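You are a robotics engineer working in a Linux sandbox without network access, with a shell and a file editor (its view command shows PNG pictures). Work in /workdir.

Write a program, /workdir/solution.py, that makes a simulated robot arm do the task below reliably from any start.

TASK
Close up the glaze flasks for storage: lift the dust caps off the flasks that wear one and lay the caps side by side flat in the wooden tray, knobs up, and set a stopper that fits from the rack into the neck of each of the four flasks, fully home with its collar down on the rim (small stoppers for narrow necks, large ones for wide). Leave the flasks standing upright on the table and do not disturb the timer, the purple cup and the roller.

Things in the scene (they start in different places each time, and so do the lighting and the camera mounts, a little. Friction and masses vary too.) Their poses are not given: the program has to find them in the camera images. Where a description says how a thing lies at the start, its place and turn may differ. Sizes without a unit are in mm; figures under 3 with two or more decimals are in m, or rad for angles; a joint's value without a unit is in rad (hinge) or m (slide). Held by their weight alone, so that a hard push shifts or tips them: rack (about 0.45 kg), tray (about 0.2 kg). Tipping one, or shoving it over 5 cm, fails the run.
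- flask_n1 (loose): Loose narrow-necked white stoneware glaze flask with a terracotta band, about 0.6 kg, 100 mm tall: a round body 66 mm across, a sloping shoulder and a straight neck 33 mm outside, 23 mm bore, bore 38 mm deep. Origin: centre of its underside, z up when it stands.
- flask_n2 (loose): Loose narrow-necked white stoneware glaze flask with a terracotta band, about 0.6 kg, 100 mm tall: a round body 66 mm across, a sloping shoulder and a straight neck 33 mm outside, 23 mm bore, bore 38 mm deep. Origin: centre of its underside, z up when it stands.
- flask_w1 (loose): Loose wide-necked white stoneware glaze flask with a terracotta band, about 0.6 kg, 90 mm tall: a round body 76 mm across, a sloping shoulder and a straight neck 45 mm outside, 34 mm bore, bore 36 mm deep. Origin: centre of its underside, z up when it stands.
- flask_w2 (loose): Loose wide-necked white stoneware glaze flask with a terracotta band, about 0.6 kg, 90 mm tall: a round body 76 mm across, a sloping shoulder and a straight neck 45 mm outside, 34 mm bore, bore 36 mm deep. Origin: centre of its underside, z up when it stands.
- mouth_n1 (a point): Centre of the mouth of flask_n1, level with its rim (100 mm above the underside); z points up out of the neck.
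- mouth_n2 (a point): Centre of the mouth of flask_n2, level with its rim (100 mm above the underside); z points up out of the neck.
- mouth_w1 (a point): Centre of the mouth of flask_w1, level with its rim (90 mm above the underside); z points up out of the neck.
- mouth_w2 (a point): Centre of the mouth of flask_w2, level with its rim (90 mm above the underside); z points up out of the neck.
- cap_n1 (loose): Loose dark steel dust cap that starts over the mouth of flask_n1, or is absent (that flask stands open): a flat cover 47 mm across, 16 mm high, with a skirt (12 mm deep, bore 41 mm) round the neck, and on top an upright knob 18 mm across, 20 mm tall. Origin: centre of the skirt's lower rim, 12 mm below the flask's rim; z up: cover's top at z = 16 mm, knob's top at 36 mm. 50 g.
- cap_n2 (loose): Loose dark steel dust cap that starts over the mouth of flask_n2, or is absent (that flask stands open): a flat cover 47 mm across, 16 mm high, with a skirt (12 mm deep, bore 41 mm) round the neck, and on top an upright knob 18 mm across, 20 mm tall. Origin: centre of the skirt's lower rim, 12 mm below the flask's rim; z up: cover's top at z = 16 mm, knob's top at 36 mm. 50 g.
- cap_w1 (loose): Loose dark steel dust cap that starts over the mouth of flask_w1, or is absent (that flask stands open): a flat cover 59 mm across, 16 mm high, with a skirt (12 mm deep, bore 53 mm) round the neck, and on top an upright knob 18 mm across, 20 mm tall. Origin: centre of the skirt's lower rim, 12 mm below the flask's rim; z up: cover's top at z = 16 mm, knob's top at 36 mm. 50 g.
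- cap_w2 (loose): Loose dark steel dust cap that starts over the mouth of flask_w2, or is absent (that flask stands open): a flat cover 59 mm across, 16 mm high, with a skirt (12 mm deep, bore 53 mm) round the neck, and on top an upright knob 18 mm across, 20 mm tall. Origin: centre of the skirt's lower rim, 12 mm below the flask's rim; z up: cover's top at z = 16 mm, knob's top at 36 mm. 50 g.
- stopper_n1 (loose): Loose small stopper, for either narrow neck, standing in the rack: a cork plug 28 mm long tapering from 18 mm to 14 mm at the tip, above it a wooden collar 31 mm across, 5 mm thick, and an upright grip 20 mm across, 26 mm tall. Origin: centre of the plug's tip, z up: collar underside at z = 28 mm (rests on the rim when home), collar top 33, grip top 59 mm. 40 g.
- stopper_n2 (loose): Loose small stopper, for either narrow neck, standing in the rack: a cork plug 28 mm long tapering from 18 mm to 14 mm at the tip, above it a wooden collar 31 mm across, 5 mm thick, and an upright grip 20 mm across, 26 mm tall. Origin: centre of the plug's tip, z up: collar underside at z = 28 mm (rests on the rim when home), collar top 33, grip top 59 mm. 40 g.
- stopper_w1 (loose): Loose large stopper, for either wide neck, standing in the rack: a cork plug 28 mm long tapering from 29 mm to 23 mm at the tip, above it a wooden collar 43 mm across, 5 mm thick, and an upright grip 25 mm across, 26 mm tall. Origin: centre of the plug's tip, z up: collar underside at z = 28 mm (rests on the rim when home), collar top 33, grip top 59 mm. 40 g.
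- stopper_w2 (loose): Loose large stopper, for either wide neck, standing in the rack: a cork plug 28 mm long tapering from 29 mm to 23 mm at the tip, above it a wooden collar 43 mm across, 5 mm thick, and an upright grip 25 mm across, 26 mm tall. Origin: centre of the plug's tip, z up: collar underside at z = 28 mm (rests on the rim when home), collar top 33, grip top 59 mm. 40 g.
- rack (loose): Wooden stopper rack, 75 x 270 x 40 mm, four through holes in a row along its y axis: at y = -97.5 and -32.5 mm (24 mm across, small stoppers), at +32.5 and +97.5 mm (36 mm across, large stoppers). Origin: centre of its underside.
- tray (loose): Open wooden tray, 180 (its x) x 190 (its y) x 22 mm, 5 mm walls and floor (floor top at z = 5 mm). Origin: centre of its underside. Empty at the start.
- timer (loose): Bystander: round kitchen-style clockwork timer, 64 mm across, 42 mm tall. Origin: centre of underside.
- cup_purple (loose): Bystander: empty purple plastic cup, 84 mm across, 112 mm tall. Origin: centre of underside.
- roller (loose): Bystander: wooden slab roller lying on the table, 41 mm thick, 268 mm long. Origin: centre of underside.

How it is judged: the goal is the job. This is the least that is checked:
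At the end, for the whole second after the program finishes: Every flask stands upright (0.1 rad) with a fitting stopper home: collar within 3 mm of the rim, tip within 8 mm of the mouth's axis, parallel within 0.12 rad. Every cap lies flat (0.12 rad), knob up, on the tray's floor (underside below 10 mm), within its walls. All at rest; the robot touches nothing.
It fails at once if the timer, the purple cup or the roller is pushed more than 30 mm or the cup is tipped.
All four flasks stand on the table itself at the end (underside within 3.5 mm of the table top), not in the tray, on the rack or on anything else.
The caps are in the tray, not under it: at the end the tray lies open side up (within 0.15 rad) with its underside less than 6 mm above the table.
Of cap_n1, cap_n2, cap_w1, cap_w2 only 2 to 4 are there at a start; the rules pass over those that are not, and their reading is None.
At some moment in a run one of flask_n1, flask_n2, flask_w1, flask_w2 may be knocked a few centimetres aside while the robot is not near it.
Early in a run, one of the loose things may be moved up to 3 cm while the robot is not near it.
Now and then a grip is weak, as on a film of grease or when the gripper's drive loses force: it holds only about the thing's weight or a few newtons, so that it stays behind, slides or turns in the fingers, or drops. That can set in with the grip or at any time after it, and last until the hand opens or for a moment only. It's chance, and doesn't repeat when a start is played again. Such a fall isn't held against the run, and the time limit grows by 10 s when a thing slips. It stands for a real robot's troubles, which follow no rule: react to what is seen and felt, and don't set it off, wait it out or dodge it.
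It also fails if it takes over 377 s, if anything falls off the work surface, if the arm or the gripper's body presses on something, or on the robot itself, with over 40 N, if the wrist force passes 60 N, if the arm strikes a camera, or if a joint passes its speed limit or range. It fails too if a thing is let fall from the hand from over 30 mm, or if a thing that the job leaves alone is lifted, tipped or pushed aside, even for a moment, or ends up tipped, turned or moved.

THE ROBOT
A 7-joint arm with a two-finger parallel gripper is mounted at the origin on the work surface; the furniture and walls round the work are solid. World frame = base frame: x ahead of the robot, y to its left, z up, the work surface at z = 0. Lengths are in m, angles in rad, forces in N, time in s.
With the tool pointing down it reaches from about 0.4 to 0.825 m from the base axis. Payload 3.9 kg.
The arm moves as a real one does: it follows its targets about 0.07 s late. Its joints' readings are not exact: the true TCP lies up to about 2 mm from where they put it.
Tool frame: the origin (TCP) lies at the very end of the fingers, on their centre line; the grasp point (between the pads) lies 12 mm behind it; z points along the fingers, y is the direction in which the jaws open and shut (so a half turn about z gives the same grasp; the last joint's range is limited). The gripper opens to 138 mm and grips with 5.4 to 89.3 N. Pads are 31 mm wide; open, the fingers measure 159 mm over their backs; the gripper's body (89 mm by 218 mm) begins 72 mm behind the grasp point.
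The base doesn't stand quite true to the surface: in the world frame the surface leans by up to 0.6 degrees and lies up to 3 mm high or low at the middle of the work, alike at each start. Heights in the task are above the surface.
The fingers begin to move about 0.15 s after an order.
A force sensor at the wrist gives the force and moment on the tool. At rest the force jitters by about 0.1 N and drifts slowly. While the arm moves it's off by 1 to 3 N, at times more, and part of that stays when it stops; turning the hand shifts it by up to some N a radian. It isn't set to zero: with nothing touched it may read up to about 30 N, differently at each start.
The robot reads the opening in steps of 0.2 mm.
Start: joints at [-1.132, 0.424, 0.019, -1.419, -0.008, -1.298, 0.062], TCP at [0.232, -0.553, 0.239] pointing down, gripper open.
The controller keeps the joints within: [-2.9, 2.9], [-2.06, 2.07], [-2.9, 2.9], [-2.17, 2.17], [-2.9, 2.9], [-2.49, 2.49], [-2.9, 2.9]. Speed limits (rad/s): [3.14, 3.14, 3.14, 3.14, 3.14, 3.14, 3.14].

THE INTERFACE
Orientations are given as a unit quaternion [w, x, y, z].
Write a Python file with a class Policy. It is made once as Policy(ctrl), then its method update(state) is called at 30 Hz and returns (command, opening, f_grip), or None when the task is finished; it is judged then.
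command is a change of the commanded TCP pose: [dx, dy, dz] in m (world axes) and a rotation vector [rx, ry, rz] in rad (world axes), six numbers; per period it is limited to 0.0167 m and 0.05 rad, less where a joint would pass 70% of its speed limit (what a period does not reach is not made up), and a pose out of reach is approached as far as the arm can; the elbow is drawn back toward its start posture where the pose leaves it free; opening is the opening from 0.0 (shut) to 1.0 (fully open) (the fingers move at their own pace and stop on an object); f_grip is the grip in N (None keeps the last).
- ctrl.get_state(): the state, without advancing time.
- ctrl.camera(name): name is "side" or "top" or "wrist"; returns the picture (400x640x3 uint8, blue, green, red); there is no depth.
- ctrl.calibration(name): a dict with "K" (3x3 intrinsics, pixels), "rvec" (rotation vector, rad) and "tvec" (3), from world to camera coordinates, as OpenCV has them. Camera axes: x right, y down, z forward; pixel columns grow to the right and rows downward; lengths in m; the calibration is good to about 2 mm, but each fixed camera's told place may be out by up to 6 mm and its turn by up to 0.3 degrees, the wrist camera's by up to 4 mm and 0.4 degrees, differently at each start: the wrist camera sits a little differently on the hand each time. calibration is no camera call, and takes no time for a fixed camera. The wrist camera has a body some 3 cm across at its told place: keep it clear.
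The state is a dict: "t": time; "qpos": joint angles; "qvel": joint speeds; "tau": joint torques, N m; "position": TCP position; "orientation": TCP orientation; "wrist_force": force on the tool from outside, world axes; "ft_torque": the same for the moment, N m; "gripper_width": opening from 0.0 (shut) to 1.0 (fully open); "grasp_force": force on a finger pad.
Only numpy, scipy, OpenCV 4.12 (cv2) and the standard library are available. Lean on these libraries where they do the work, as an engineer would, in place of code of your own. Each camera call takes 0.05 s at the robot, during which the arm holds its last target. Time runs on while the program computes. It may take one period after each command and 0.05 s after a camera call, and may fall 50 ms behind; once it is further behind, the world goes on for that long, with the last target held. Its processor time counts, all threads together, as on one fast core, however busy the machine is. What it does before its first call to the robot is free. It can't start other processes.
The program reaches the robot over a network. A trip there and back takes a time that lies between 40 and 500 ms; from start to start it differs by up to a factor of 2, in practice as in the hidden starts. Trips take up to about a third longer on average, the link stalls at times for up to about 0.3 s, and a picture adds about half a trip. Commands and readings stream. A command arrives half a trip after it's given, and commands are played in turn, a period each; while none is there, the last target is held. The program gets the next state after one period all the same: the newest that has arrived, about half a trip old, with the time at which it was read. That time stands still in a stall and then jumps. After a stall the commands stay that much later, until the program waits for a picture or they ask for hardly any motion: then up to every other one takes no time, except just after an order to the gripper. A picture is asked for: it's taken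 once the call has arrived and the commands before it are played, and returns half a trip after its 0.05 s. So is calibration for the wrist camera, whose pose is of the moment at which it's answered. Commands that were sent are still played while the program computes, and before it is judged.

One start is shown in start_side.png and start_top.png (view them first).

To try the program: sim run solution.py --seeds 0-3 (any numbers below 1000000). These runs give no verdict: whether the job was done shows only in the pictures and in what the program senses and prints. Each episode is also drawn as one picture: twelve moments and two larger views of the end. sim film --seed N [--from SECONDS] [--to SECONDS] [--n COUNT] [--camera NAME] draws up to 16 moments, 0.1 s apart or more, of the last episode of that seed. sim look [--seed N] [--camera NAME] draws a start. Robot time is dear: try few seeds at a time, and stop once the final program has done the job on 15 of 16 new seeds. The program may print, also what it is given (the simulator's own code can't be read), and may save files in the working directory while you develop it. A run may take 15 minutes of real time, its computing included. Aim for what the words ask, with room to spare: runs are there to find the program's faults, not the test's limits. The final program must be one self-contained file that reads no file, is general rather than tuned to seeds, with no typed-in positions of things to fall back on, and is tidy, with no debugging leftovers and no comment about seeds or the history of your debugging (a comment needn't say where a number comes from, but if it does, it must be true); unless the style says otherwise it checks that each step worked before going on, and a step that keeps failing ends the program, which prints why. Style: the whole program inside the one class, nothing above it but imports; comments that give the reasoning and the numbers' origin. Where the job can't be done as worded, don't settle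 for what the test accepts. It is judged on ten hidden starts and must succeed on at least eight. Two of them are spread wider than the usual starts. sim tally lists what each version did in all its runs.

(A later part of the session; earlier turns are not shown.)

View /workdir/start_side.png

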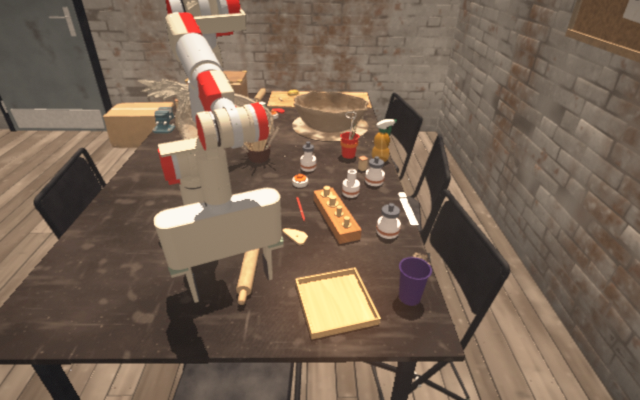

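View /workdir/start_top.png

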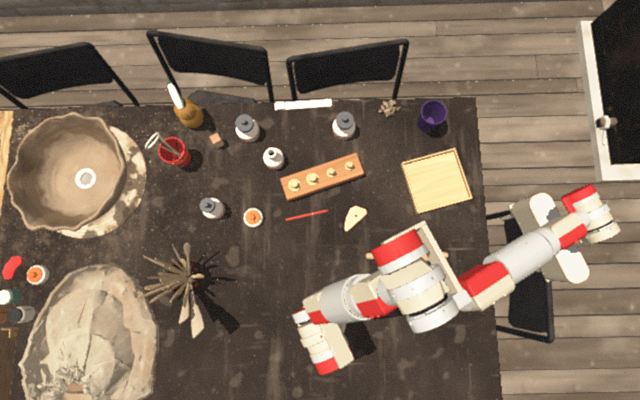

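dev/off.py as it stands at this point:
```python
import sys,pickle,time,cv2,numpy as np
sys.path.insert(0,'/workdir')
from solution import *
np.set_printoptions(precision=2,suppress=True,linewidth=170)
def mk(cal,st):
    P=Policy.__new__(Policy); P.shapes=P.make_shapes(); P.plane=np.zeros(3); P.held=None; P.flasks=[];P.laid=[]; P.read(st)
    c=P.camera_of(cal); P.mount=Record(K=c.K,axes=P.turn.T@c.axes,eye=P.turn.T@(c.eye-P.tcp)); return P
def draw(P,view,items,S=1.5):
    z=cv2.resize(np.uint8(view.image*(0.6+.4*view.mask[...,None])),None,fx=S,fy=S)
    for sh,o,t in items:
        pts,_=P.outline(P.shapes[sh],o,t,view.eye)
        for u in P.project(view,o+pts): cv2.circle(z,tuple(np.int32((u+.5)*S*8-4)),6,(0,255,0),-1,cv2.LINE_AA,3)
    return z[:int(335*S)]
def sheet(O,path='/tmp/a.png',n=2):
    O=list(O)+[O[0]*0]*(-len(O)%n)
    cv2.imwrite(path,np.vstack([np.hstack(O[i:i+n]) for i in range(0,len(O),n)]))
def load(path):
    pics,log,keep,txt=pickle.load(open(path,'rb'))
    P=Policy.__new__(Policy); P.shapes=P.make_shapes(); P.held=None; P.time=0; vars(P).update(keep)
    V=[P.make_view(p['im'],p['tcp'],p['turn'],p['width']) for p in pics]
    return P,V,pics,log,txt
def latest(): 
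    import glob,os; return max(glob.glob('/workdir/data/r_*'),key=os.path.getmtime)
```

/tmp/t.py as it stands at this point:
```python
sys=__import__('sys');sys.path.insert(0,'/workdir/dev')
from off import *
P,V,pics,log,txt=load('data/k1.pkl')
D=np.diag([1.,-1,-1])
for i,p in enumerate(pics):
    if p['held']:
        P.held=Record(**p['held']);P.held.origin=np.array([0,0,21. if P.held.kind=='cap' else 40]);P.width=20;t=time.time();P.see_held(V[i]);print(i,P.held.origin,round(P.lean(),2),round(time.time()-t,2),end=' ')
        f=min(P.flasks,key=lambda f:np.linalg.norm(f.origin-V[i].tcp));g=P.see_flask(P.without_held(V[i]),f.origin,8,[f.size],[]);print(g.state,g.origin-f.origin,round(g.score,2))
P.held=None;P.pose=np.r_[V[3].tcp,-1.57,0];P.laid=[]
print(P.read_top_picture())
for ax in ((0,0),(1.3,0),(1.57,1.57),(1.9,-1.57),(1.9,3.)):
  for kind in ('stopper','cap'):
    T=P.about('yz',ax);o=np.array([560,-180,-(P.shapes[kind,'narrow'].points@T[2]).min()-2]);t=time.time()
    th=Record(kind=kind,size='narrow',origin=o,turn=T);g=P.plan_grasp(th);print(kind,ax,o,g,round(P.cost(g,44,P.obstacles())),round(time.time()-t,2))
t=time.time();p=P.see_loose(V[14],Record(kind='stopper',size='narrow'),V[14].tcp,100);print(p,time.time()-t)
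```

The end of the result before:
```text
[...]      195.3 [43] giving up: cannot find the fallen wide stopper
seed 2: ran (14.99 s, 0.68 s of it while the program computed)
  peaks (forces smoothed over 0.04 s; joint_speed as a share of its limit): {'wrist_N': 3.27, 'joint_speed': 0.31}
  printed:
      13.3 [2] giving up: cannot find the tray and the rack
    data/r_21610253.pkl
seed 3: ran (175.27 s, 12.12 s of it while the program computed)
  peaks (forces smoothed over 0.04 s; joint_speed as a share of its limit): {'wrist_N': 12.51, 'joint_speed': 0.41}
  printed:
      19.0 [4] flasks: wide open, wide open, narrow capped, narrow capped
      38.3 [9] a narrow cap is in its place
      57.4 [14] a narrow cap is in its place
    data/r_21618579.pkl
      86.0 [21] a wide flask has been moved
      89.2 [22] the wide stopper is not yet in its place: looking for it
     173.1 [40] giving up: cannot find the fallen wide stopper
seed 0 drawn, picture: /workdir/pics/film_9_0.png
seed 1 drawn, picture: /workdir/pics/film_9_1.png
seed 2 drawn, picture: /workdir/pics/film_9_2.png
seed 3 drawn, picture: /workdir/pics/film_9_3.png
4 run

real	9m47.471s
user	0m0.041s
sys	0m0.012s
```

```bash
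cd /workdir; cat > dev/txt.py <<'E'
import pickle,sys
t=pickle.load(open(sys.argv[1],'rb'))[3]
a=float(sys.argv[2]) if len(sys.argv)>2 else 0; b=float(sys.argv[3]) if len(sys.argv)>3 else 999
for l in t:
    try: ok=a<=float(l[:6])<=b
    except: ok=True
    if ok: print(l)
E
cat > dev/pics.py <<'E'
import sys;sys.path.insert(0,'/workdir/dev')
from off import *
O=[]
for a in sys.argv[1:]:
    if 'pkl' in a: pics=pickle.load(open(a,'rb'))[0]
    else:
        im=pics[int(a)]['im'][:335].copy(); cv2.putText(im,f"{a} t{pics[int(a)]['t']:.0f}",(5,20),0,.6,(0,255,0),2);O.append(im)
sheet(O,n=3)
E
python3 dev/txt.py data/r_21619840.pkl 0 240; echo; python3 dev/txt.py data/r_21619184.pkl 95 135; echo; python3 dev/txt.py data/r_21610253.pkl; echo;  python3 dev/txt.py data/r_21618579.pkl 57 105
```

```text
  13.0 [2]    . calibrate_mount [-2.9 -0.3 -1.7] d [-2.9 -0.3] ax [0. 0. 1.] 0.95
  13.0 [2]    . tray (array([ 452.5, -315.8,   -2.5]), 0.89)
  13.0 [2]    . rack (array([456.9,  53.4,  -3.2]), 0.96)
  13.0 [2]    . flask r45 narrow capped [562.   87.1  -3. ] d [2.  3.1] 0.76
  16.3 [3]    . flask r45 narrow closed [ 363.9 -123.4   -2.8] d [23.9 -7.4] 0.18
  16.3 [3]    . flask r45 narrow capped [650.  195.2  -3.2] d [2.  3.2] 0.79
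  20.0 [4]    . flask r45 wide capped [360.8 329.1  -3.4] d [0.8 5.1] 0.73
  22.0 [5]    . flask r45 wide closed [288.5 219.6  -3.2] d [ 0.5 -4.4] 0.33
  26.5 [6]    . flask r45 wide capped [ 657.2 -117.2   -2.8] d [13.2 -5.2] 0.75
  26.5 [6] flasks: narrow capped, narrow capped, wide capped, wide capped
  29.8 [7]    . flask r8 narrow capped [560.6  87.2  -3.2] d [-1.4  0.1] 0.68
  29.8 [7]    . flask r100 narrow capped [560.6  87.2  -3.2] d [-1.4  0.1] 0.68
  29.8 [7]    . uncap [560.5  87.2  84.8] d [-0.1 -0. ] ax [0. 0. 1.] 0.56
  29.8 [7]    . pick cap at [560.5  87.2  84.8] ax [0. 0. 1.] grasp [560.53  87.16 105.79  -0.79   0.  ] cost 87
  36.5 [8]    . held [ 0.1 -0.1 21. ] lean -0.00 0.45 w 17.7
  40.2 [9]    . tray (array([ 449.5, -314.7,   -2.5]), 0.86)
  42.3 [10]    . held [ 0.  -0.2 21. ] lean -0.00 0.57 w 17.7
  44.8 [10]    . press v8 hit False above goal 0.4 xy [-0. -0.]
  48.0 [11]    . lay_in_tray [ 495.2 -358.6    3. ] d [-1.6 -6.7] ax [0. 0. 1.] 0.66
  48.0 [11] a narrow cap is in its place
  53.1 [12]    . flask r8 narrow capped [647.8 194.7  -3.2] d [-2.2 -0.5] 0.70
  53.1 [12]    . uncap [647.7 194.7  84.8] d [-0.  -0.1] ax [0. 0. 1.] 0.56
  53.1 [12]    . pick cap at [647.7 194.7  84.8] ax [0. 0. 1.] grasp [647.73 194.68 105.76  -0.     0.  ] cost 91
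  58.6 [13]    . held [ 1.4 -0.1 21. ] lean 0.00 0.39 w 17.4
  62.6 [14]    . tray (array([ 449.8, -314.4,   -2.5]), 0.94)
  65.1 [15]    . held [ 1.3 -0.3 21. ] lean 0.00 0.50 w 17.4
  67.6 [15]    . press v8 hit False above goal 0.5 xy [-0.1  0.1]
  70.9 [16]    . lay_in_tray [ 401.3 -282.7    2.4] d [-1.2 -5.4] ax [0. 0. 1.] 0.64
  70.9 [16] a narrow cap is in its place
  75.5 [17]    . flask r8 wide capped [358.4 328.8  -4.8] d [-2.5 -0.3] 0.68
  75.5 [17]    . flask r100 wide capped [358.4 328.8  -4.8] d [-2.5 -0.3] 0.68
  75.5 [17]    . uncap [358.6 328.4  73.2] d [ 0.2 -0.4] ax [0. 0. 1.] 0.57
  75.5 [17]    . pick cap at [358.6 328.4  73.2] ax [0. 0. 1.] grasp [3.5858e+02 3.2840e+02 9.4240e+01 2.6000e-01 0.0000e+00] cost 121
  82.8 [18]    . held [ 1.3 -0.1 20.9] lean 0.00 0.59 w 17.4
  88.0 [19]    . tray (array([ 449.9, -314.4,   -2.5]), 0.8)
  90.6 [20]    . held [ 1.3 -0.2 20.8] lean 0.00 0.68 w 17.4
  95.3 [20]    . press v8 hit True above goal 1.7 xy [-0.   0.1]
  98.4 [21]    . lay_in_tray [ 484.8 -268.8    2.7] d [ 1.2 -4.2] ax [0. 0. 1.] 0.68
  98.4 [21] a wide cap is in its place
 101.5 [22]    . flask r8 wide capped [ 654.8 -116.3   -2.2] d [-2.5  0.9] 0.78
 101.5 [22]    . uncap [ 655.  -116.5   75.8] d [ 0.2 -0.2] ax [0. 0. 1.] 0.67
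 101.5 [22]    . pick cap at [ 655.  -116.5   75.8] ax [0. 0. 1.] grasp [ 654.96 -116.53   96.82    0.79    0.  ] cost 148
 106.9 [23]    . held [ 0.6 -0.2 21. ] lean 0.00 0.62 w 17.4
 110.1 [24]    . tray (array([ 449.3, -314.7,   -2.5]), 0.96)
 112.3 [25]    . held [ 0.6 -0.4 21. ] lean 0.00 0.71 w 17.4
 114.6 [25]    . press v8 hit True above goal 4.6 xy [-0.1  0. ]
 117.8 [26]    . lay_in_tray [ 414.7 -364.3    2.8] d [-0.9  0.2] ax [0. 0. 1.] 0.63
 117.8 [26] a wide cap is in its place
 121.6 [27]    . choose_stopper [407.1 140.    4.6] d [-3.8  0.1] ax [0. 0. 1.] 0.51
 124.6 [28]    . rack (array([453.8,  52.6,  -3.2]), 0.92)
 126.9 [29]    . flask r8 narrow open [568.7  85.4  -3.2] d [ 8.1 -1.8] 0.02
 126.9 [29]    . flask r100 narrow open [507.9  99.   -3.4] d [-52.7  11.8] 0.73
 126.9 [29] a narrow flask has been moved
 126.9 [29]    . choose_stopper [408.3 140.    4.6] d [-0.8  0.3] ax [0. 0. 1.] 0.55
 126.9 [29]    . pick stopper at [408.3 140.    4.6] ax [0. 0. 1.] grasp [408.3  140.02  45.55  -1.31   0.  ] cost 126
 133.0 [30]    . held [-27.6  -0.2  32.5] lean 0.51 0.53 w 24.5
 135.7 [31]    . flask r8 wide open [359.8 329.8  -4.8] d [1.5 1. ] 0.75
 139.3 [32]    . held [ 1.4 -0.  39.5] lean -0.03 0.71 w 24.5
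 145.3 [32]    . press v8 hit True above goal 2.3 xy [-0.1  0.4]
 149.2 [33]    . flask r8 wide closed [360.2 329.9  -4.8] d [0.3 0. ] 0.63
 149.2 [33]    . flask r100 wide closed [360.2 329.9  -4.8] d [0.3 0. ] 0.63
 149.2 [33]    . is_home [360.9 330.   57.2] d [0.7 0.1] ax [0. 0. 1.] 0.56
 149.2 [33] a wide stopper is in its place
 153.6 [34]    . choose_stopper [435.1  81.7   4.8] d [-3.9 -0.2] ax [0. 0. 1.] 0.72
 153.6 [34]    . pick stopper at [435.1  81.7   4.8] ax [0. 0. 1.] grasp [435.11  81.71  45.84   0.52   0.  ] cost 0
 159.7 [35]    . held [-0.3  0.  41. ] lean 0.00 0.61 w 24.5
 162.5 [36]    . flask r8 wide open [ 654.5 -116.5   -2.2] d [-0.2 -0.2] 0.80
 164.6 [37]    . held [-0.4 -0.  41. ] lean 0.00 0.53 w 24.5
 169.3 [37]    . press v8 hit False above goal 0.2 xy [-0.1  0. ]
 172.8 [38]    . flask r8 wide closed [ 654.2 -116.3   -2.2] d [-0.3  0.2] 0.66
 172.8 [38]    . flask r100 wide closed [ 654.2 -116.3   -2.2] d [-0.3  0.2] 0.66
 172.8 [38]    . is_home [ 654.8 -115.1   59.8] d [0.6 1.2] ax [0. 0. 1.] 0.65
 172.8 [38] a wide stopper is in its place
 176.2 [39]    . choose_stopper [466.   24.3   5.1] d [-4.8  0.4] ax [0. 0. 1.] 0.76
 176.2 [39]    . pick stopper at [466.   24.3   5.1] ax [0. 0. 1.] grasp [466.04  24.29  46.15   0.52   0.  ] cost 0
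 182.3 [40]    . held [-0.3  0.  41. ] lean 0.00 0.43 w 19.6
 184.6 [41]    . flask r8 narrow open [506.1  99.   -3.5] d [-1.7  0.1] 0.83
 186.1 [42]    . held [-0.2 -0.  41. ] lean 0.00 0.36 w 19.6
 190.6 [42]    . press v8 hit False above goal 0.3 xy [-0.1  0. ]
 193.5 [43]    . flask r8 narrow closed [506.3  99.   -3.5] d [ 0.2 -0. ] 0.68
 193.5 [43]    . flask r100 narrow closed [506.3  99.   -3.5] d [ 0.2 -0. ] 0.68
 193.5 [43]    . is_home [506.8 100.   68.5] d [0.5 1. ] ax [0. 0. 1.] 0.64
 193.5 [43] a narrow stopper is in its place
 196.8 [44]    . choose_stopper [497.1 -33.6   5.5] d [-5.5 -0.7] ax [0. 0. 1.] 0.76
 196.8 [44]    . pick stopper at [497.1 -33.6   5.5] ax [0. 0. 1.] grasp [497.14 -33.56  46.46   0.52   0.  ] cost 83
 203.4 [45]    . held [-0.7  0.1 41. ] lean 0.00 0.52 w 19.6
 207.4 [46]    . flask r8 narrow open [648.1 195.3  -3.2] d [0.4 0.5] 0.77
 209.5 [47]    . held [-0.5  0.1 41. ] lean 0.00 0.50 w 19.6
 214.6 [47]    . press v8 hit False above goal 0.4 xy [-0.  -0.3]
 218.1 [48]    . flask r8 narrow closed [648.6 195.5  -3.2] d [0.5 0.3] 0.62
 218.1 [48]    . flask r100 narrow closed [648.6 195.5  -3.2] d [0.5 0.3] 0.62
 218.1 [48]    . is_home [649.7 196.3  68.8] d [1.1 0.7] ax [0. 0. 1.] 0.61
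 218.1 [48] a narrow stopper is in its place
 220.2 [49]    . flask r8 narrow closed [648.3 195.7  -3.2] d [-0.4  0.2] 0.65
 220.2 [49]    . flask r100 narrow closed [648.3 195.7  -3.2] d [-0.4  0.2] 0.65
 222.9 [50]    . flask r8 narrow closed [507.3  99.4  -3.5] d [1.  0.4] 0.74
 226.0 [51]    . flask r8 wide closed [ 655.4 -115.6   -2.2] d [1.1 0.6] 0.68
 226.0 [51]    . flask r100 wide closed [ 655.4 -115.6   -2.2] d [1.1 0.6] 0.68
 230.1 [52]    . flask r8 wide open [358.9 330.5  -4.8] d [-1.3  0.6] 0.65
 230.1 [52]    . flask r100 wide open [358.9 330.5  -4.8] d [-1.3  0.6] 0.65
 232.6 [53]    . flask r4 wide open [359.2 331.3  -4.8] d [0.4 0.8] 0.54
 232.6 [53]    . see_loose [362.1 307.   62.9] d [30.4  2.4] ax [-0.03  0.41  0.91] 0.47
 235.3 [54]    . flask r4 wide open [358.6 330.2  -4.8] d [-0.3 -0.3] 0.62
 235.3 [54]    . see_loose [358.2 325.3  59.9] d [-3.4 10.1] ax [0.06 0.16 0.99] 0.66
 238.4 [55]    . flask r4 wide open [358.6 329.9  -4.8] d [-0.2 -0.6] 0.58
 238.4 [55]    . see_loose [360.3 331.8  57.3] d [0.9 3.3] ax [-0.02 -0.02  1.  ] 0.55

  97.3 [20]    . flask r8 wide closed [637.6  23.2  -2.9] d [0.1 0.6] 0.72
  97.3 [20]    . is_home [638.6  22.9  59.1] d [ 1.  -0.2] ax [0. 0. 1.] 0.71
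  97.3 [20] a wide stopper is in its place
  99.7 [21]    . choose_stopper [467.6  42.8   5.5] d [-2.6 -0.4] ax [0. 0. 1.] 0.76
  99.7 [21]    . pick stopper at [467.6  42.8   5.5] ax [0. 0. 1.] grasp [467.57  42.84  46.54  -0.     0.  ] cost 128
 106.5 [22]    . held [-0.5 -0.  41. ] lean 0.00 0.75 w 24.5
 110.1 [23]    . flask r8 wide open [384.6 216.2  -3.4] d [ 1.1 -0.1] 0.80
 112.4 [24]    . held [-0.5 -0.1 41. ] lean 0.00 0.68 w 24.5
 116.9 [24]    . press v8 hit True above goal 0.6 xy [-0. -0.]
 121.0 [25]    . flask r8 wide open [384.3 216.1  -3.4] d [-0.3 -0.2] 0.62
 121.0 [25]    . flask r100 wide open [384.3 216.1  -3.4] d [-0.3 -0.2] 0.62
 121.0 [25]    . is_home [385.6 216.1  58.6] d [1.3 0. ] ax [0. 0. 1.] 0.62
 121.0 [25] the wide stopper is not yet in its place: looking for it
 123.0 [26]    . flask r4 wide open [384.5 216.5  -3.3] d [0.2 0.4] 0.48
 123.0 [26]    . see_loose [385.9 217.2 118.8] d [ 34.  -24.1] ax [-0.25  0.16 -0.96] 0.42
 128.8 [26]    . spots [[120.0, -492.0, -2.0], [244.0, -632.0, -1.0], [276.0, -260.0, -2.0], [228.0, -316.0, -2.0]]
 131.6 [27]    . see_loose [ 108.2 -406.    19.2] d [-11.8  86. ] ax [-0.   -0.98 -0.21] 0.29

  13.3 [2]    . calibrate_mount [-3.7 -0.5 -0.3] d [-3.7 -0.5] ax [0. 0. 1.] 0.91
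  13.3 [2]    . tray (array([ 523. , -385.8,   -2.4]), 0.96)
  13.3 [2]    . rack None
  13.3 [2] giving up: cannot find the tray and the rack

  57.4 [14]    . lay_in_tray [ 492.2 -387.3    2.9] d [-0.3 -0.1] ax [0. 0. 1.] 0.62
  57.4 [14] a narrow cap is in its place
  61.1 [15]    . choose_stopper [483.6 165.3   5.9] d [-1.7  0.2] ax [0. 0. 1.] 0.55
  65.5 [16]    . rack (array([471.8,  68. ,  -1.2]), 0.86)
  68.1 [17]    . choose_stopper [485.1 165.9   5.9] d [0.9 0.6] ax [0. 0. 1.] 0.56
  68.1 [17]    . pick stopper at [485.1 165.9   5.9] ax [0. 0. 1.] grasp [485.08 165.89  46.93  -1.57   0.  ] cost 132
  74.4 [18]    . held [ 2.5 -0.  40. ] lean -0.04 0.60 w 24.5
  76.5 [19]    . flask r8 wide open [481.6 353.9  -2.7] d [-8.1  6.5] 0.75
  78.4 [20]    . held [ 2.7 -0.  40. ] lean -0.04 0.59 w 24.5
  82.4 [20]    . press v8 hit True above goal 1.4 xy [0.  0.4]
  86.0 [21]    . flask r8 wide closed [481.9 354.3  -2.7] d [0.3 0.4] 0.61
  86.0 [21]    . flask r100 wide open [556.2 314.9  -2.8] d [ 74.5 -39. ] 0.82
  86.0 [21] a wide flask has been moved
  89.2 [22]    . flask r8 wide open [556.7 314.3  -2.8] d [ 0.5 -0.5] 0.76
  89.2 [22]    . is_home [558.  303.8  59.2] d [  1.3 -10.5] ax [0. 0. 1.] 0.43
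  89.2 [22] the wide stopper is not yet in its place: looking for it
  91.3 [23]    . flask r4 wide open [556.3 315.1  -2.8] d [-0.4  0.7] 0.76
  91.3 [23]    . see_loose [556.5 453.1  26.1] d [90.1 71.9] ax [-0.06 -0.96 -0.26] 0.47
  94.4 [24]    . see_loose [602.4 399.    8.8] d [ 47.1 -34.8] ax [-0.68  0.73  0.13] 0.37
  96.7 [25]    . see_loose [583.3 455.   57.3] d [28.  21.2] ax [-0.27  0.14 -0.95] 0.47
 103.3 [25]    . spots [[504.0, 360.0, -3.0], [460.0, 380.0, -3.0], [220.0, -204.0, -2.0], [248.0, -644.0, -2.0]]
```

```bash
cd /workdir; python3 dev/pics.py data/r_21619840.pkl 7 11 27 29 30 32 33 42 52 data/r_21619184.pkl 25 data/r_21610253.pkl 1 2 data/r_21618579.pkl 15 18 21; python3 - <<'E'
import pickle,cv2,numpy as np
k=pickle.load(open('data/r_21610253.pkl','rb'))[2];print(k['rack'])
k2=pickle.load(open('data/r_21619184.pkl','rb'))[2]
cv2.imwrite('/tmp/b.png',np.vstack([np.hstack([k['first_picture'],cv2.cvtColor(np.uint8(k2['clutter']*255),8)]),np.hstack([k2['first_picture'],k2['_tops'][0]])]))
E
```

View /tmp/a.png

View /tmp/b.png

```text
None
```

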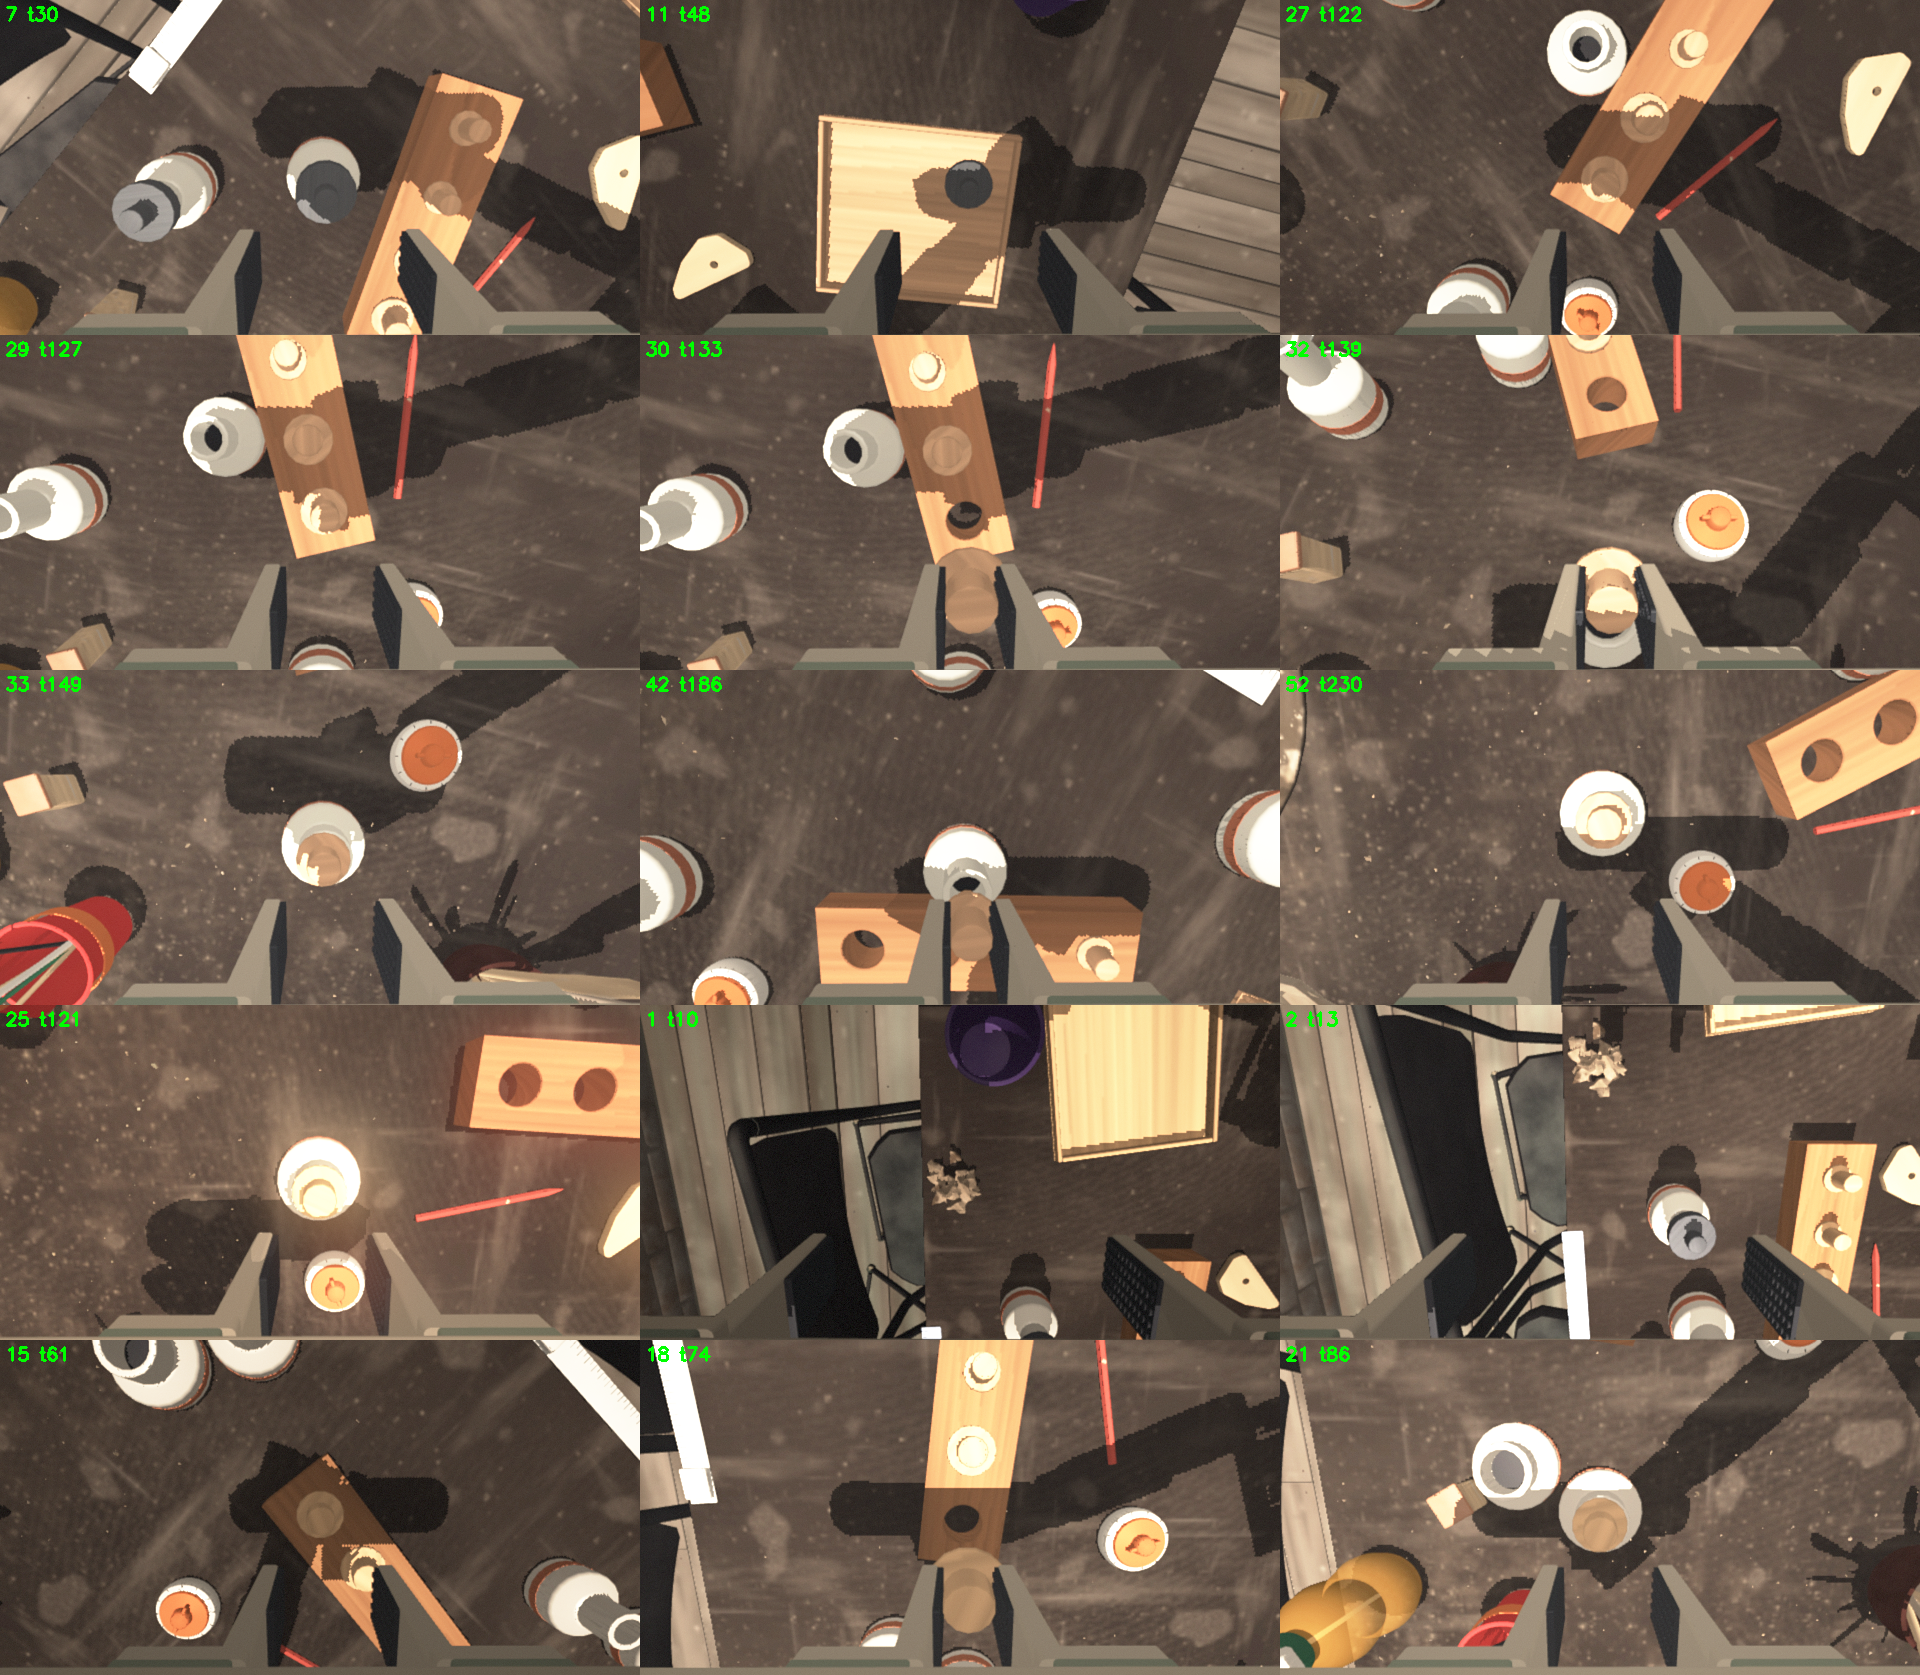

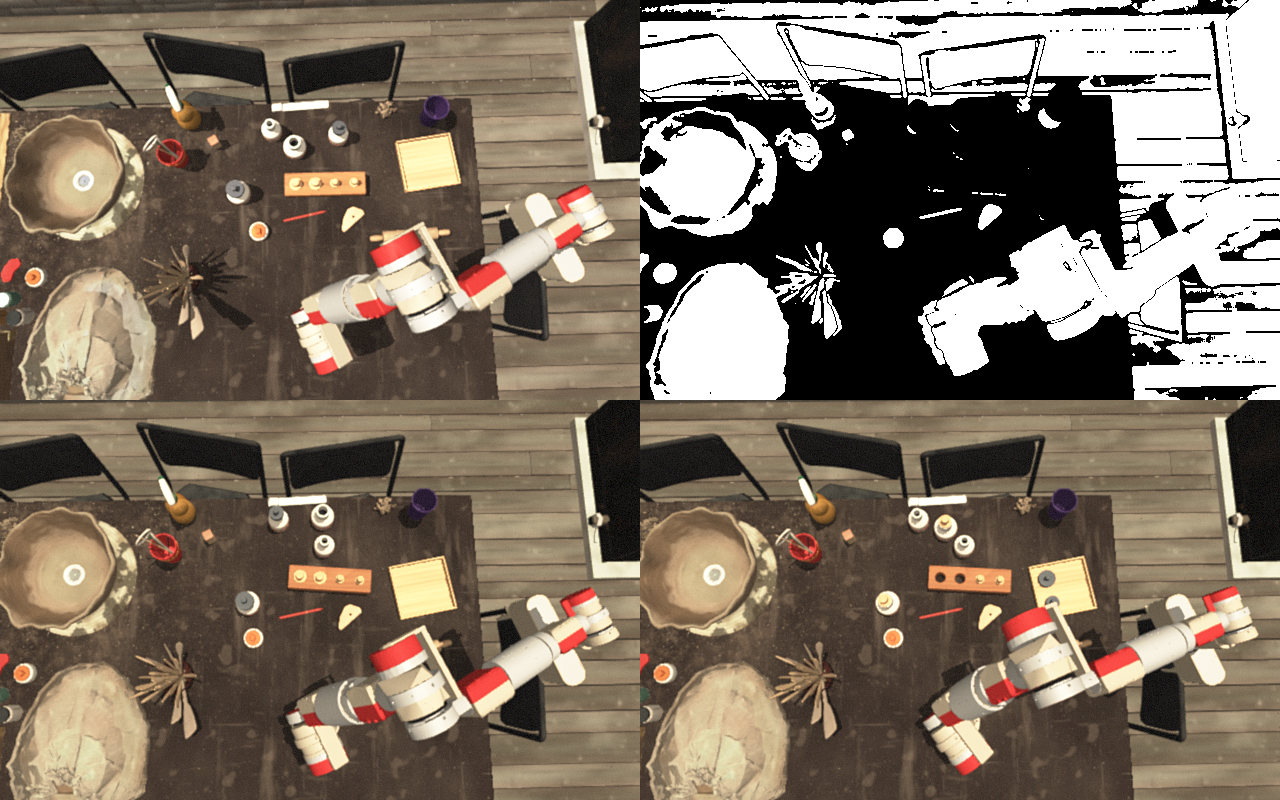

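```bash
cd /workdir; mv data/r_21619840.pkl data/a0.pkl; mv data/r_21619184.pkl data/a1.pkl; mv data/r_21610253.pkl data/a2.pkl; mv data/r_21618579.pkl data/a3.pkl; cat > /tmp/t.py <<'E'
sys=__import__('sys');sys.path.insert(0,'/workdir/dev')
from off import *
P,V,pics,log,txt=load('data/a0.pkl')
print(P.plane)
print(log[(log[:,0]>42)&(log[:,0]<46.5)][::5][:,[0,1,2,3,10,11,12,13,4,5,6,7,8,9]])
O=[cv2.resize(pics[i]['im'][100:335,200:450],None,fx=2,fy=2) for i in (9,10,11,15,16,20,21,25,26)];sheet(O,n=3)
import glob
r1=pickle.load(open(glob.glob('data/p1*')[0],'rb'))[0]
t=P.camera_of(r1[0][2]);s=P.camera_of(r1[1][2])
cv2.imwrite('/tmp/b.png',np.hstack([cv2.resize(r1[0][1][60:360,100:300],None,fx=3,fy=3),cv2.resize(r1[1][1][0:300,200:440],None,fx=3,fy=3)]))
E
python3 /tmp/t.py
```

View /tmp/a.png

View /tmp/b.png

```text
[-5.  0. -0.]
[[  42.31  496.92 -352.16   36.29  496.7  -352.     35.9     0.26    2.34    8.25  -17.03   17.68    9.32    0.  ]
 [  42.49  496.88 -352.1    36.28  496.75 -352.09   31.13    0.26    2.25    8.23  -16.95   17.68    9.32    0.  ]
 [  42.65  496.87 -352.1    35.98  496.75 -352.09   31.02    0.26    2.53    7.96  -16.53   17.68    9.32    0.  ]
 [  42.82  496.17 -351.75   30.9   496.75 -352.09   31.02    0.26    2.55    8.96  -17.97   17.68    9.32    0.  ]
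 [  42.97  496.42 -351.93   30.63  496.75 -352.09   31.02    0.26    2.31    8.43  -16.88   17.68    9.32    0.  ]
 [  43.12  496.28 -351.82   30.59  496.75 -352.09   29.97    0.26    1.97    8.64  -16.98   17.68    9.32    0.  ]
 [  43.32  496.23 -351.76   30.64  496.75 -352.09   28.66    0.26    2.06    8.45  -16.84   17.68    9.32    0.  ]
 [  43.5   496.51 -351.96   30.02  496.75 -352.09   27.35    0.26    2.02    8.7   -16.92   17.68    9.32    0.  ]
 [  43.63  496.77 -352.13   29.32  496.75 -352.09   26.04    0.26    2.2     8.28  -16.87   17.68    9.32    0.  ]
 [  43.8   497.1  -352.33   28.14  496.75 -352.09   24.73    0.26    2.06    8.46  -16.67   17.68    9.32    0.  ]
 [  43.88  497.3  -352.44   27.66  496.75 -352.09   23.42    0.26    2.27    8.23  -16.9    17.68    9.32    0.  ]
 [  44.15  496.67 -352.05   25.23  496.75 -352.09   22.11    0.26    2.24    8.43  -17.07   17.68    9.32    0.  ]
 [  44.27  496.72 -352.09   24.5   496.75 -352.09   20.8     0.26    2.23    8.36  -17.13   17.68    9.32    0.  ]
 [  44.48  496.74 -352.07   23.12  496.75 -352.09   20.02    0.26    2.02    8.91  -15.65   17.68    9.32    0.  ]
 [  44.64  496.73 -352.07   21.68  496.75 -352.09   20.02    0.26    2.18    8.29  -15.52   17.68    9.32    0.  ]
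 [  44.77  496.7  -352.06   20.61  496.75 -352.09   20.02    0.26    2.03    8.64  -15.65   17.68    9.32    0.  ]
 [  44.98  496.72 -352.14   20.07  496.75 -352.09   20.02    0.26    2.27    8.53  -15.27   17.68    9.32   44.  ]
 [  45.17  496.71 -352.12   20.06  496.75 -352.09   20.02    0.26    2.17    8.45  -15.66   17.68    9.31   44.  ]
 [  45.33  496.09 -351.53   20.12  496.75 -352.09   20.02    0.26    2.28    9.14  -14.68   34.41    0.98   44.  ]
 [  45.48  495.33 -351.03   20.21  496.75 -352.09   20.02    0.26    1.73    8.99  -13.74   43.61    1.27   44.  ]
 [  45.56  495.6  -351.36   20.22  496.75 -352.09   20.02    0.26    1.71    8.41  -14.24   43.84    1.13   44.  ]
 [  45.83  496.1  -351.95   20.07  496.75 -352.09   23.51    0.26    1.44    9.05  -11.79   44.08    2.33   44.  ]
 [  45.99  496.26 -352.08   20.09  496.75 -352.09   42.07    0.26    1.27    9.12  -11.57   44.08    2.47   44.  ]
 [  46.17  496.2  -352.04   20.1   496.75 -352.09   77.2     0.26    1.8     8.38  -12.63   44.08    1.97   44.  ]
 [  46.32  489.76 -347.63   31.77  496.75 -352.09  120.75    0.26    0.82    8.65  -20.04   44.08    0.     44.  ]
 [  46.46  495.05 -350.85   62.06  496.75 -352.09  160.58    0.26    3.76   10.07  -17.63   44.08    0.     44.  ]]
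```

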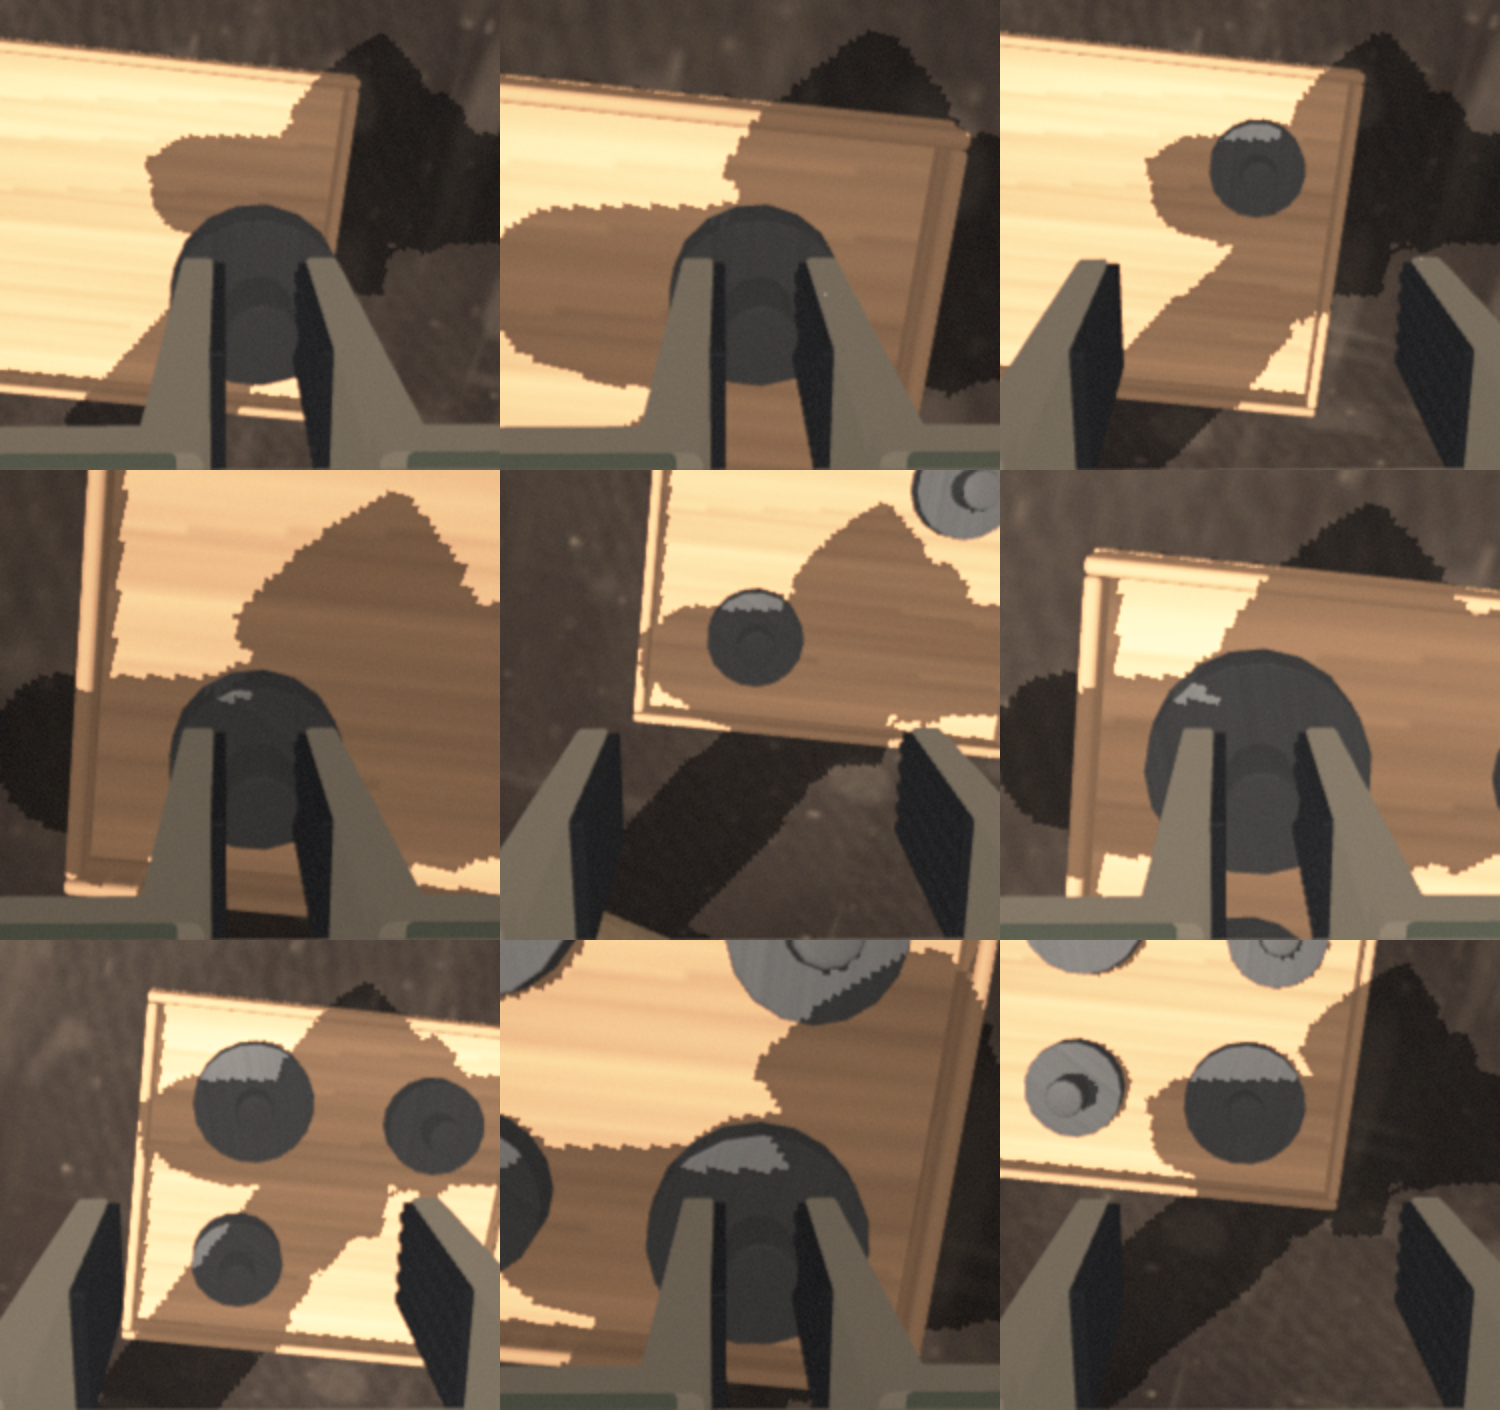

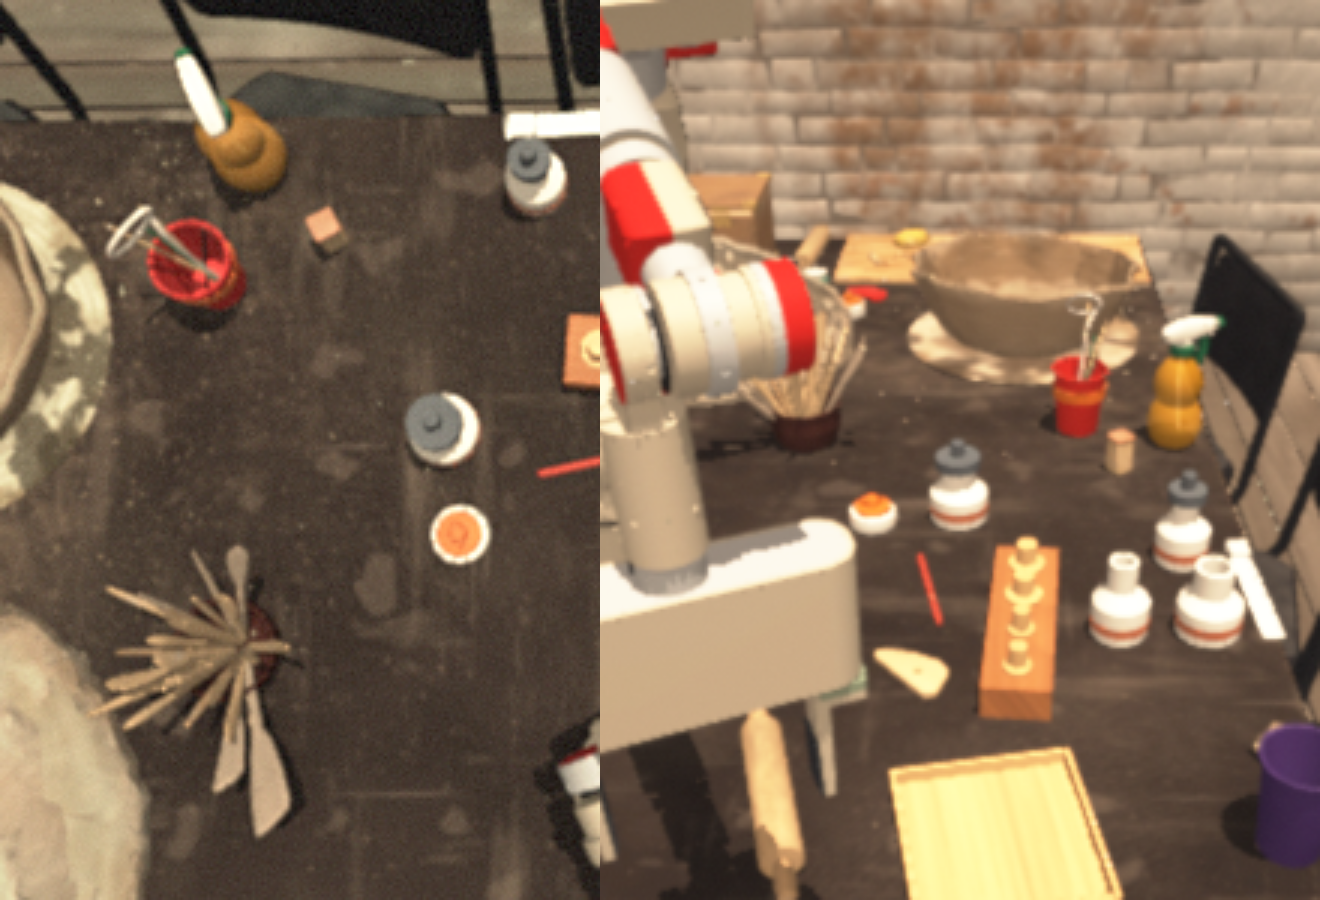

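```bash
cd /workdir; cat > dev/grips.py <<'E'
import pickle,sys,numpy as np
for f in sys.argv[1:]:
    log=pickle.load(open(f,'rb'))[1]; on=np.r_[0,log[:,9]==0,0]; a=np.flatnonzero(np.diff(on)==1); b=np.flatnonzero(np.diff(on)==-1)
    out=[]
    for i,j in zip(a,b):
        L=log[i:j]; k=np.argmax(L[:,8]>1); L=L[k+1:]
        w=L[:,8]<18.5
        s=f"{L[0,0]:.0f}-{L[-1,0]:.0f}"
        if w.any(): s+=f"[weak +{L[w][0,0]-L[0,0]:.1f}..{L[w][-1,0]-L[0,0]:.1f} f{np.median(L[w,8]):.1f} wmin{L[:,7].min():.0f}]"
        out.append(s)
    print(f,*out)
E
python3 dev/grips.py data/a[013].pkl data/k1.pkl
cat > /tmp/t.py <<'E'
sys=__import__('sys');sys.path.insert(0,'/workdir/dev')
from off import *
import re
O=[];F=[]
for f in ('a0','a1','a3'):
  P,V,pics,log,txt=load(f'data/{f}.pkl');seen=set()
  for l in txt:
    m=re.search(r'\[(\d+)\].*flask r[48] (\w+) (\w+) \[(.*?)\].* ([\d.]+)$',l)
    if m and float(m[5])>.45 and (m[1],m[2]) not in seen:
        seen.add((m[1],m[2]));i=int(m[1]);o=np.array(m[4].split(),float);v=V[i];fl=P.FLASK[m[2]]
        if pics[i]['held']: P.held=Record(**pics[i]['held']);P.width=20;v=P.without_held(v)
        def col(pts):
            px=P.project(v,o+pts)[None];c=P.sample(v.image,px)[0][P.sample(v.mask,px)[0]>.99];return c
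        c=P.circle(24)
        A=col(np.vstack([c*r for r in (2,5,8)])+[0,0,fl.height]);B=col(c*(fl.bore+2)+[0,0,fl.height+2]);S=col(c*(fl.body-5)+[0,0,fl.shoulder+5])
        w=lambda X:np.median(np.log(X[:,2]+10)-np.log(X[:,0]+10)) if len(X) else np.nan
        print(f,i,m[2],m[3],np.median(A,0).round(),np.median(B,0).round(),np.median(S,0).round(),np.array([w(A),w(B),w(S)]))
E
python3 /tmp/t.py 2>/dev/null | sort -k4,4 
```

```text
data/a0.pkl 34-45[weak +0.1..10.7 f9.3 wmin17] 56-68 80-95 105-115 130-145 157-169 180-191 201-215
data/a1.pkl 29-40 52-70 80-94 104-117
data/a3.pkl 26-35 45-54 72-82
data/k1.pkl 27-39 51-64 74-86[weak +0.2..11.4 f14.0 wmin20] 96-109 119-128
a0 12 narrow capped [82. 83. 86.] [81. 82. 85.] [175. 197. 208.] [0.04 0.04 0.05]
a0 17 wide capped [85. 87. 89.] [84. 86. 88.] [167. 182. 191.] [0.04 0.05 0.04]
a0 22 wide capped [137. 141. 146.] [144. 150. 156.] [190. 206. 215.] [0.06 0.06 0.04]
a0 7 narrow capped [77. 78. 81.] [76. 78. 80.] [167. 188. 199.] [0.04 0.04 0.13]
a1 10 wide capped [157. 170. 182.] [160. 174. 186.] [185. 216. 233.] [0.14 0.14 0.14]
a1 5 narrow capped [102. 111. 119.] [106. 115. 123.] [197. 227. 243.] [0.14 0.14 0.14]
a3 10 narrow capped [46. 48. 49.] [46. 48. 50.] [104. 118. 128.] [0.06 0.06 0.19]
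a3 5 narrow capped [43. 45. 47.] [44. 45. 47.] [ 99. 112. 122.] [0.06 0.06 0.19]
a0 33 wide closed [118. 157. 204.] [122. 161. 212.] [204. 224. 232.] [0.51 0.51 0.13]
a0 38 wide closed [219. 252. 255.] [181. 227. 247.] [252. 255. 255.] [0.15 0.3  0.01]
a0 43 narrow closed [158. 209. 242.] [168. 220. 244.] [240. 250. 253.] [0.4  0.36 0.05]
a0 48 narrow closed [114. 151. 198.] [112. 149. 195.] [175. 197. 209.] [0.52 0.52 0.16]
a0 49 narrow closed [227. 254. 255.] [206. 244. 252.] [251. 254. 255.] [0.11 0.19 0.02]
a0 50 narrow closed [206. 248. 255.] [191. 240. 254.] [242. 251. 254.] [0.2  0.28 0.04]
a0 51 wide closed [159. 213. 245.] [159. 216. 250.] [223. 240. 246.] [0.42 0.43 0.1 ]
a0 64 wide closed [126. 167. 217.] [128. 169. 221.] [199. 221. 229.] [0.51 0.51 0.14]
a1 20 wide closed [152. 221. 253.] [150. 219. 252.] [200. 229. 244.] [0.49 0.5  0.19]
a3 21 wide closed [118. 161. 205.] [117. 159. 203.] [169. 190. 208.] [0.52 0.52 0.2 ]
a0 31 wide open [47. 46. 47.] [196. 218. 226.] [184. 207. 219.] [-0.01  0.14  0.16]
a0 36 wide open [65. 65. 70.] [254. 255. 255.] [253. 255. 255.] [0.06 0.   0.01]
a0 41 narrow open [63. 63. 68.] [216. 225. 231.] [240. 251. 253.] [0.1  0.07 0.05]
a0 46 narrow open [59. 62. 65.] [178. 200. 212.] [173. 194. 206.] [0.09 0.16 0.16]
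a0 52 wide open [226. 254. 255.] [224. 253. 255.] [253. 255. 255.] [0.11 0.12 0.01]
a0 53 wide open [232. 254. 255.] [232. 254. 255.] [254. 255. 255.] [0.09 0.09 0.  ]
a0 54 wide open [237. 255. 255.] [228. 254. 255.] [251. 255. 255.] [0.07 0.11 0.02]
a0 55 wide open [225. 253. 255.] [227. 253. 255.] [253. 255. 255.] [0.12 0.11 0.01]
a1 18 wide open [52. 63. 76.] [231. 249. 253.] [201. 230. 245.] [0.32 0.09 0.19]
a1 23 wide open [108. 130. 148.] [255. 255. 255.] [254. 255. 255.] [0.29 0.   0.  ]
a1 25 wide open [226. 255. 255.] [229. 255. 255.] [254. 255. 255.] [0.11 0.1  0.  ]
a1 26 wide open [231. 255. 255.] [233. 255. 255.] [254. 255. 255.] [0.1  0.09 0.  ]
a3 19 wide open [44. 44. 45.] [171. 193. 211.] [167. 188. 205.] [0.03 0.2  0.19]
a3 22 wide open [47. 46. 47.] [179. 201. 218.] [173. 194. 212.] [0.02 0.19 0.19]
a3 23 wide open [136. 142. 152.] [255. 255. 255.] [255. 255. 255.] [0.1 0.  0. ]
a3 26 wide open [136. 142. 152.] [255. 255. 255.] [251. 254. 255.] [0.11 0.   0.02]
a3 34 wide open [121. 126. 135.] [255. 255. 255.] [251. 254. 255.] [0.1  0.   0.02]
a3 35 wide open [139. 146. 156.] [255. 255. 255.] [252. 255. 255.] [0.11 0.   0.01]
a3 37 wide open [123. 139. 151.] [254. 255. 255.] [248. 254. 255.] [0.19 0.   0.03]
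```

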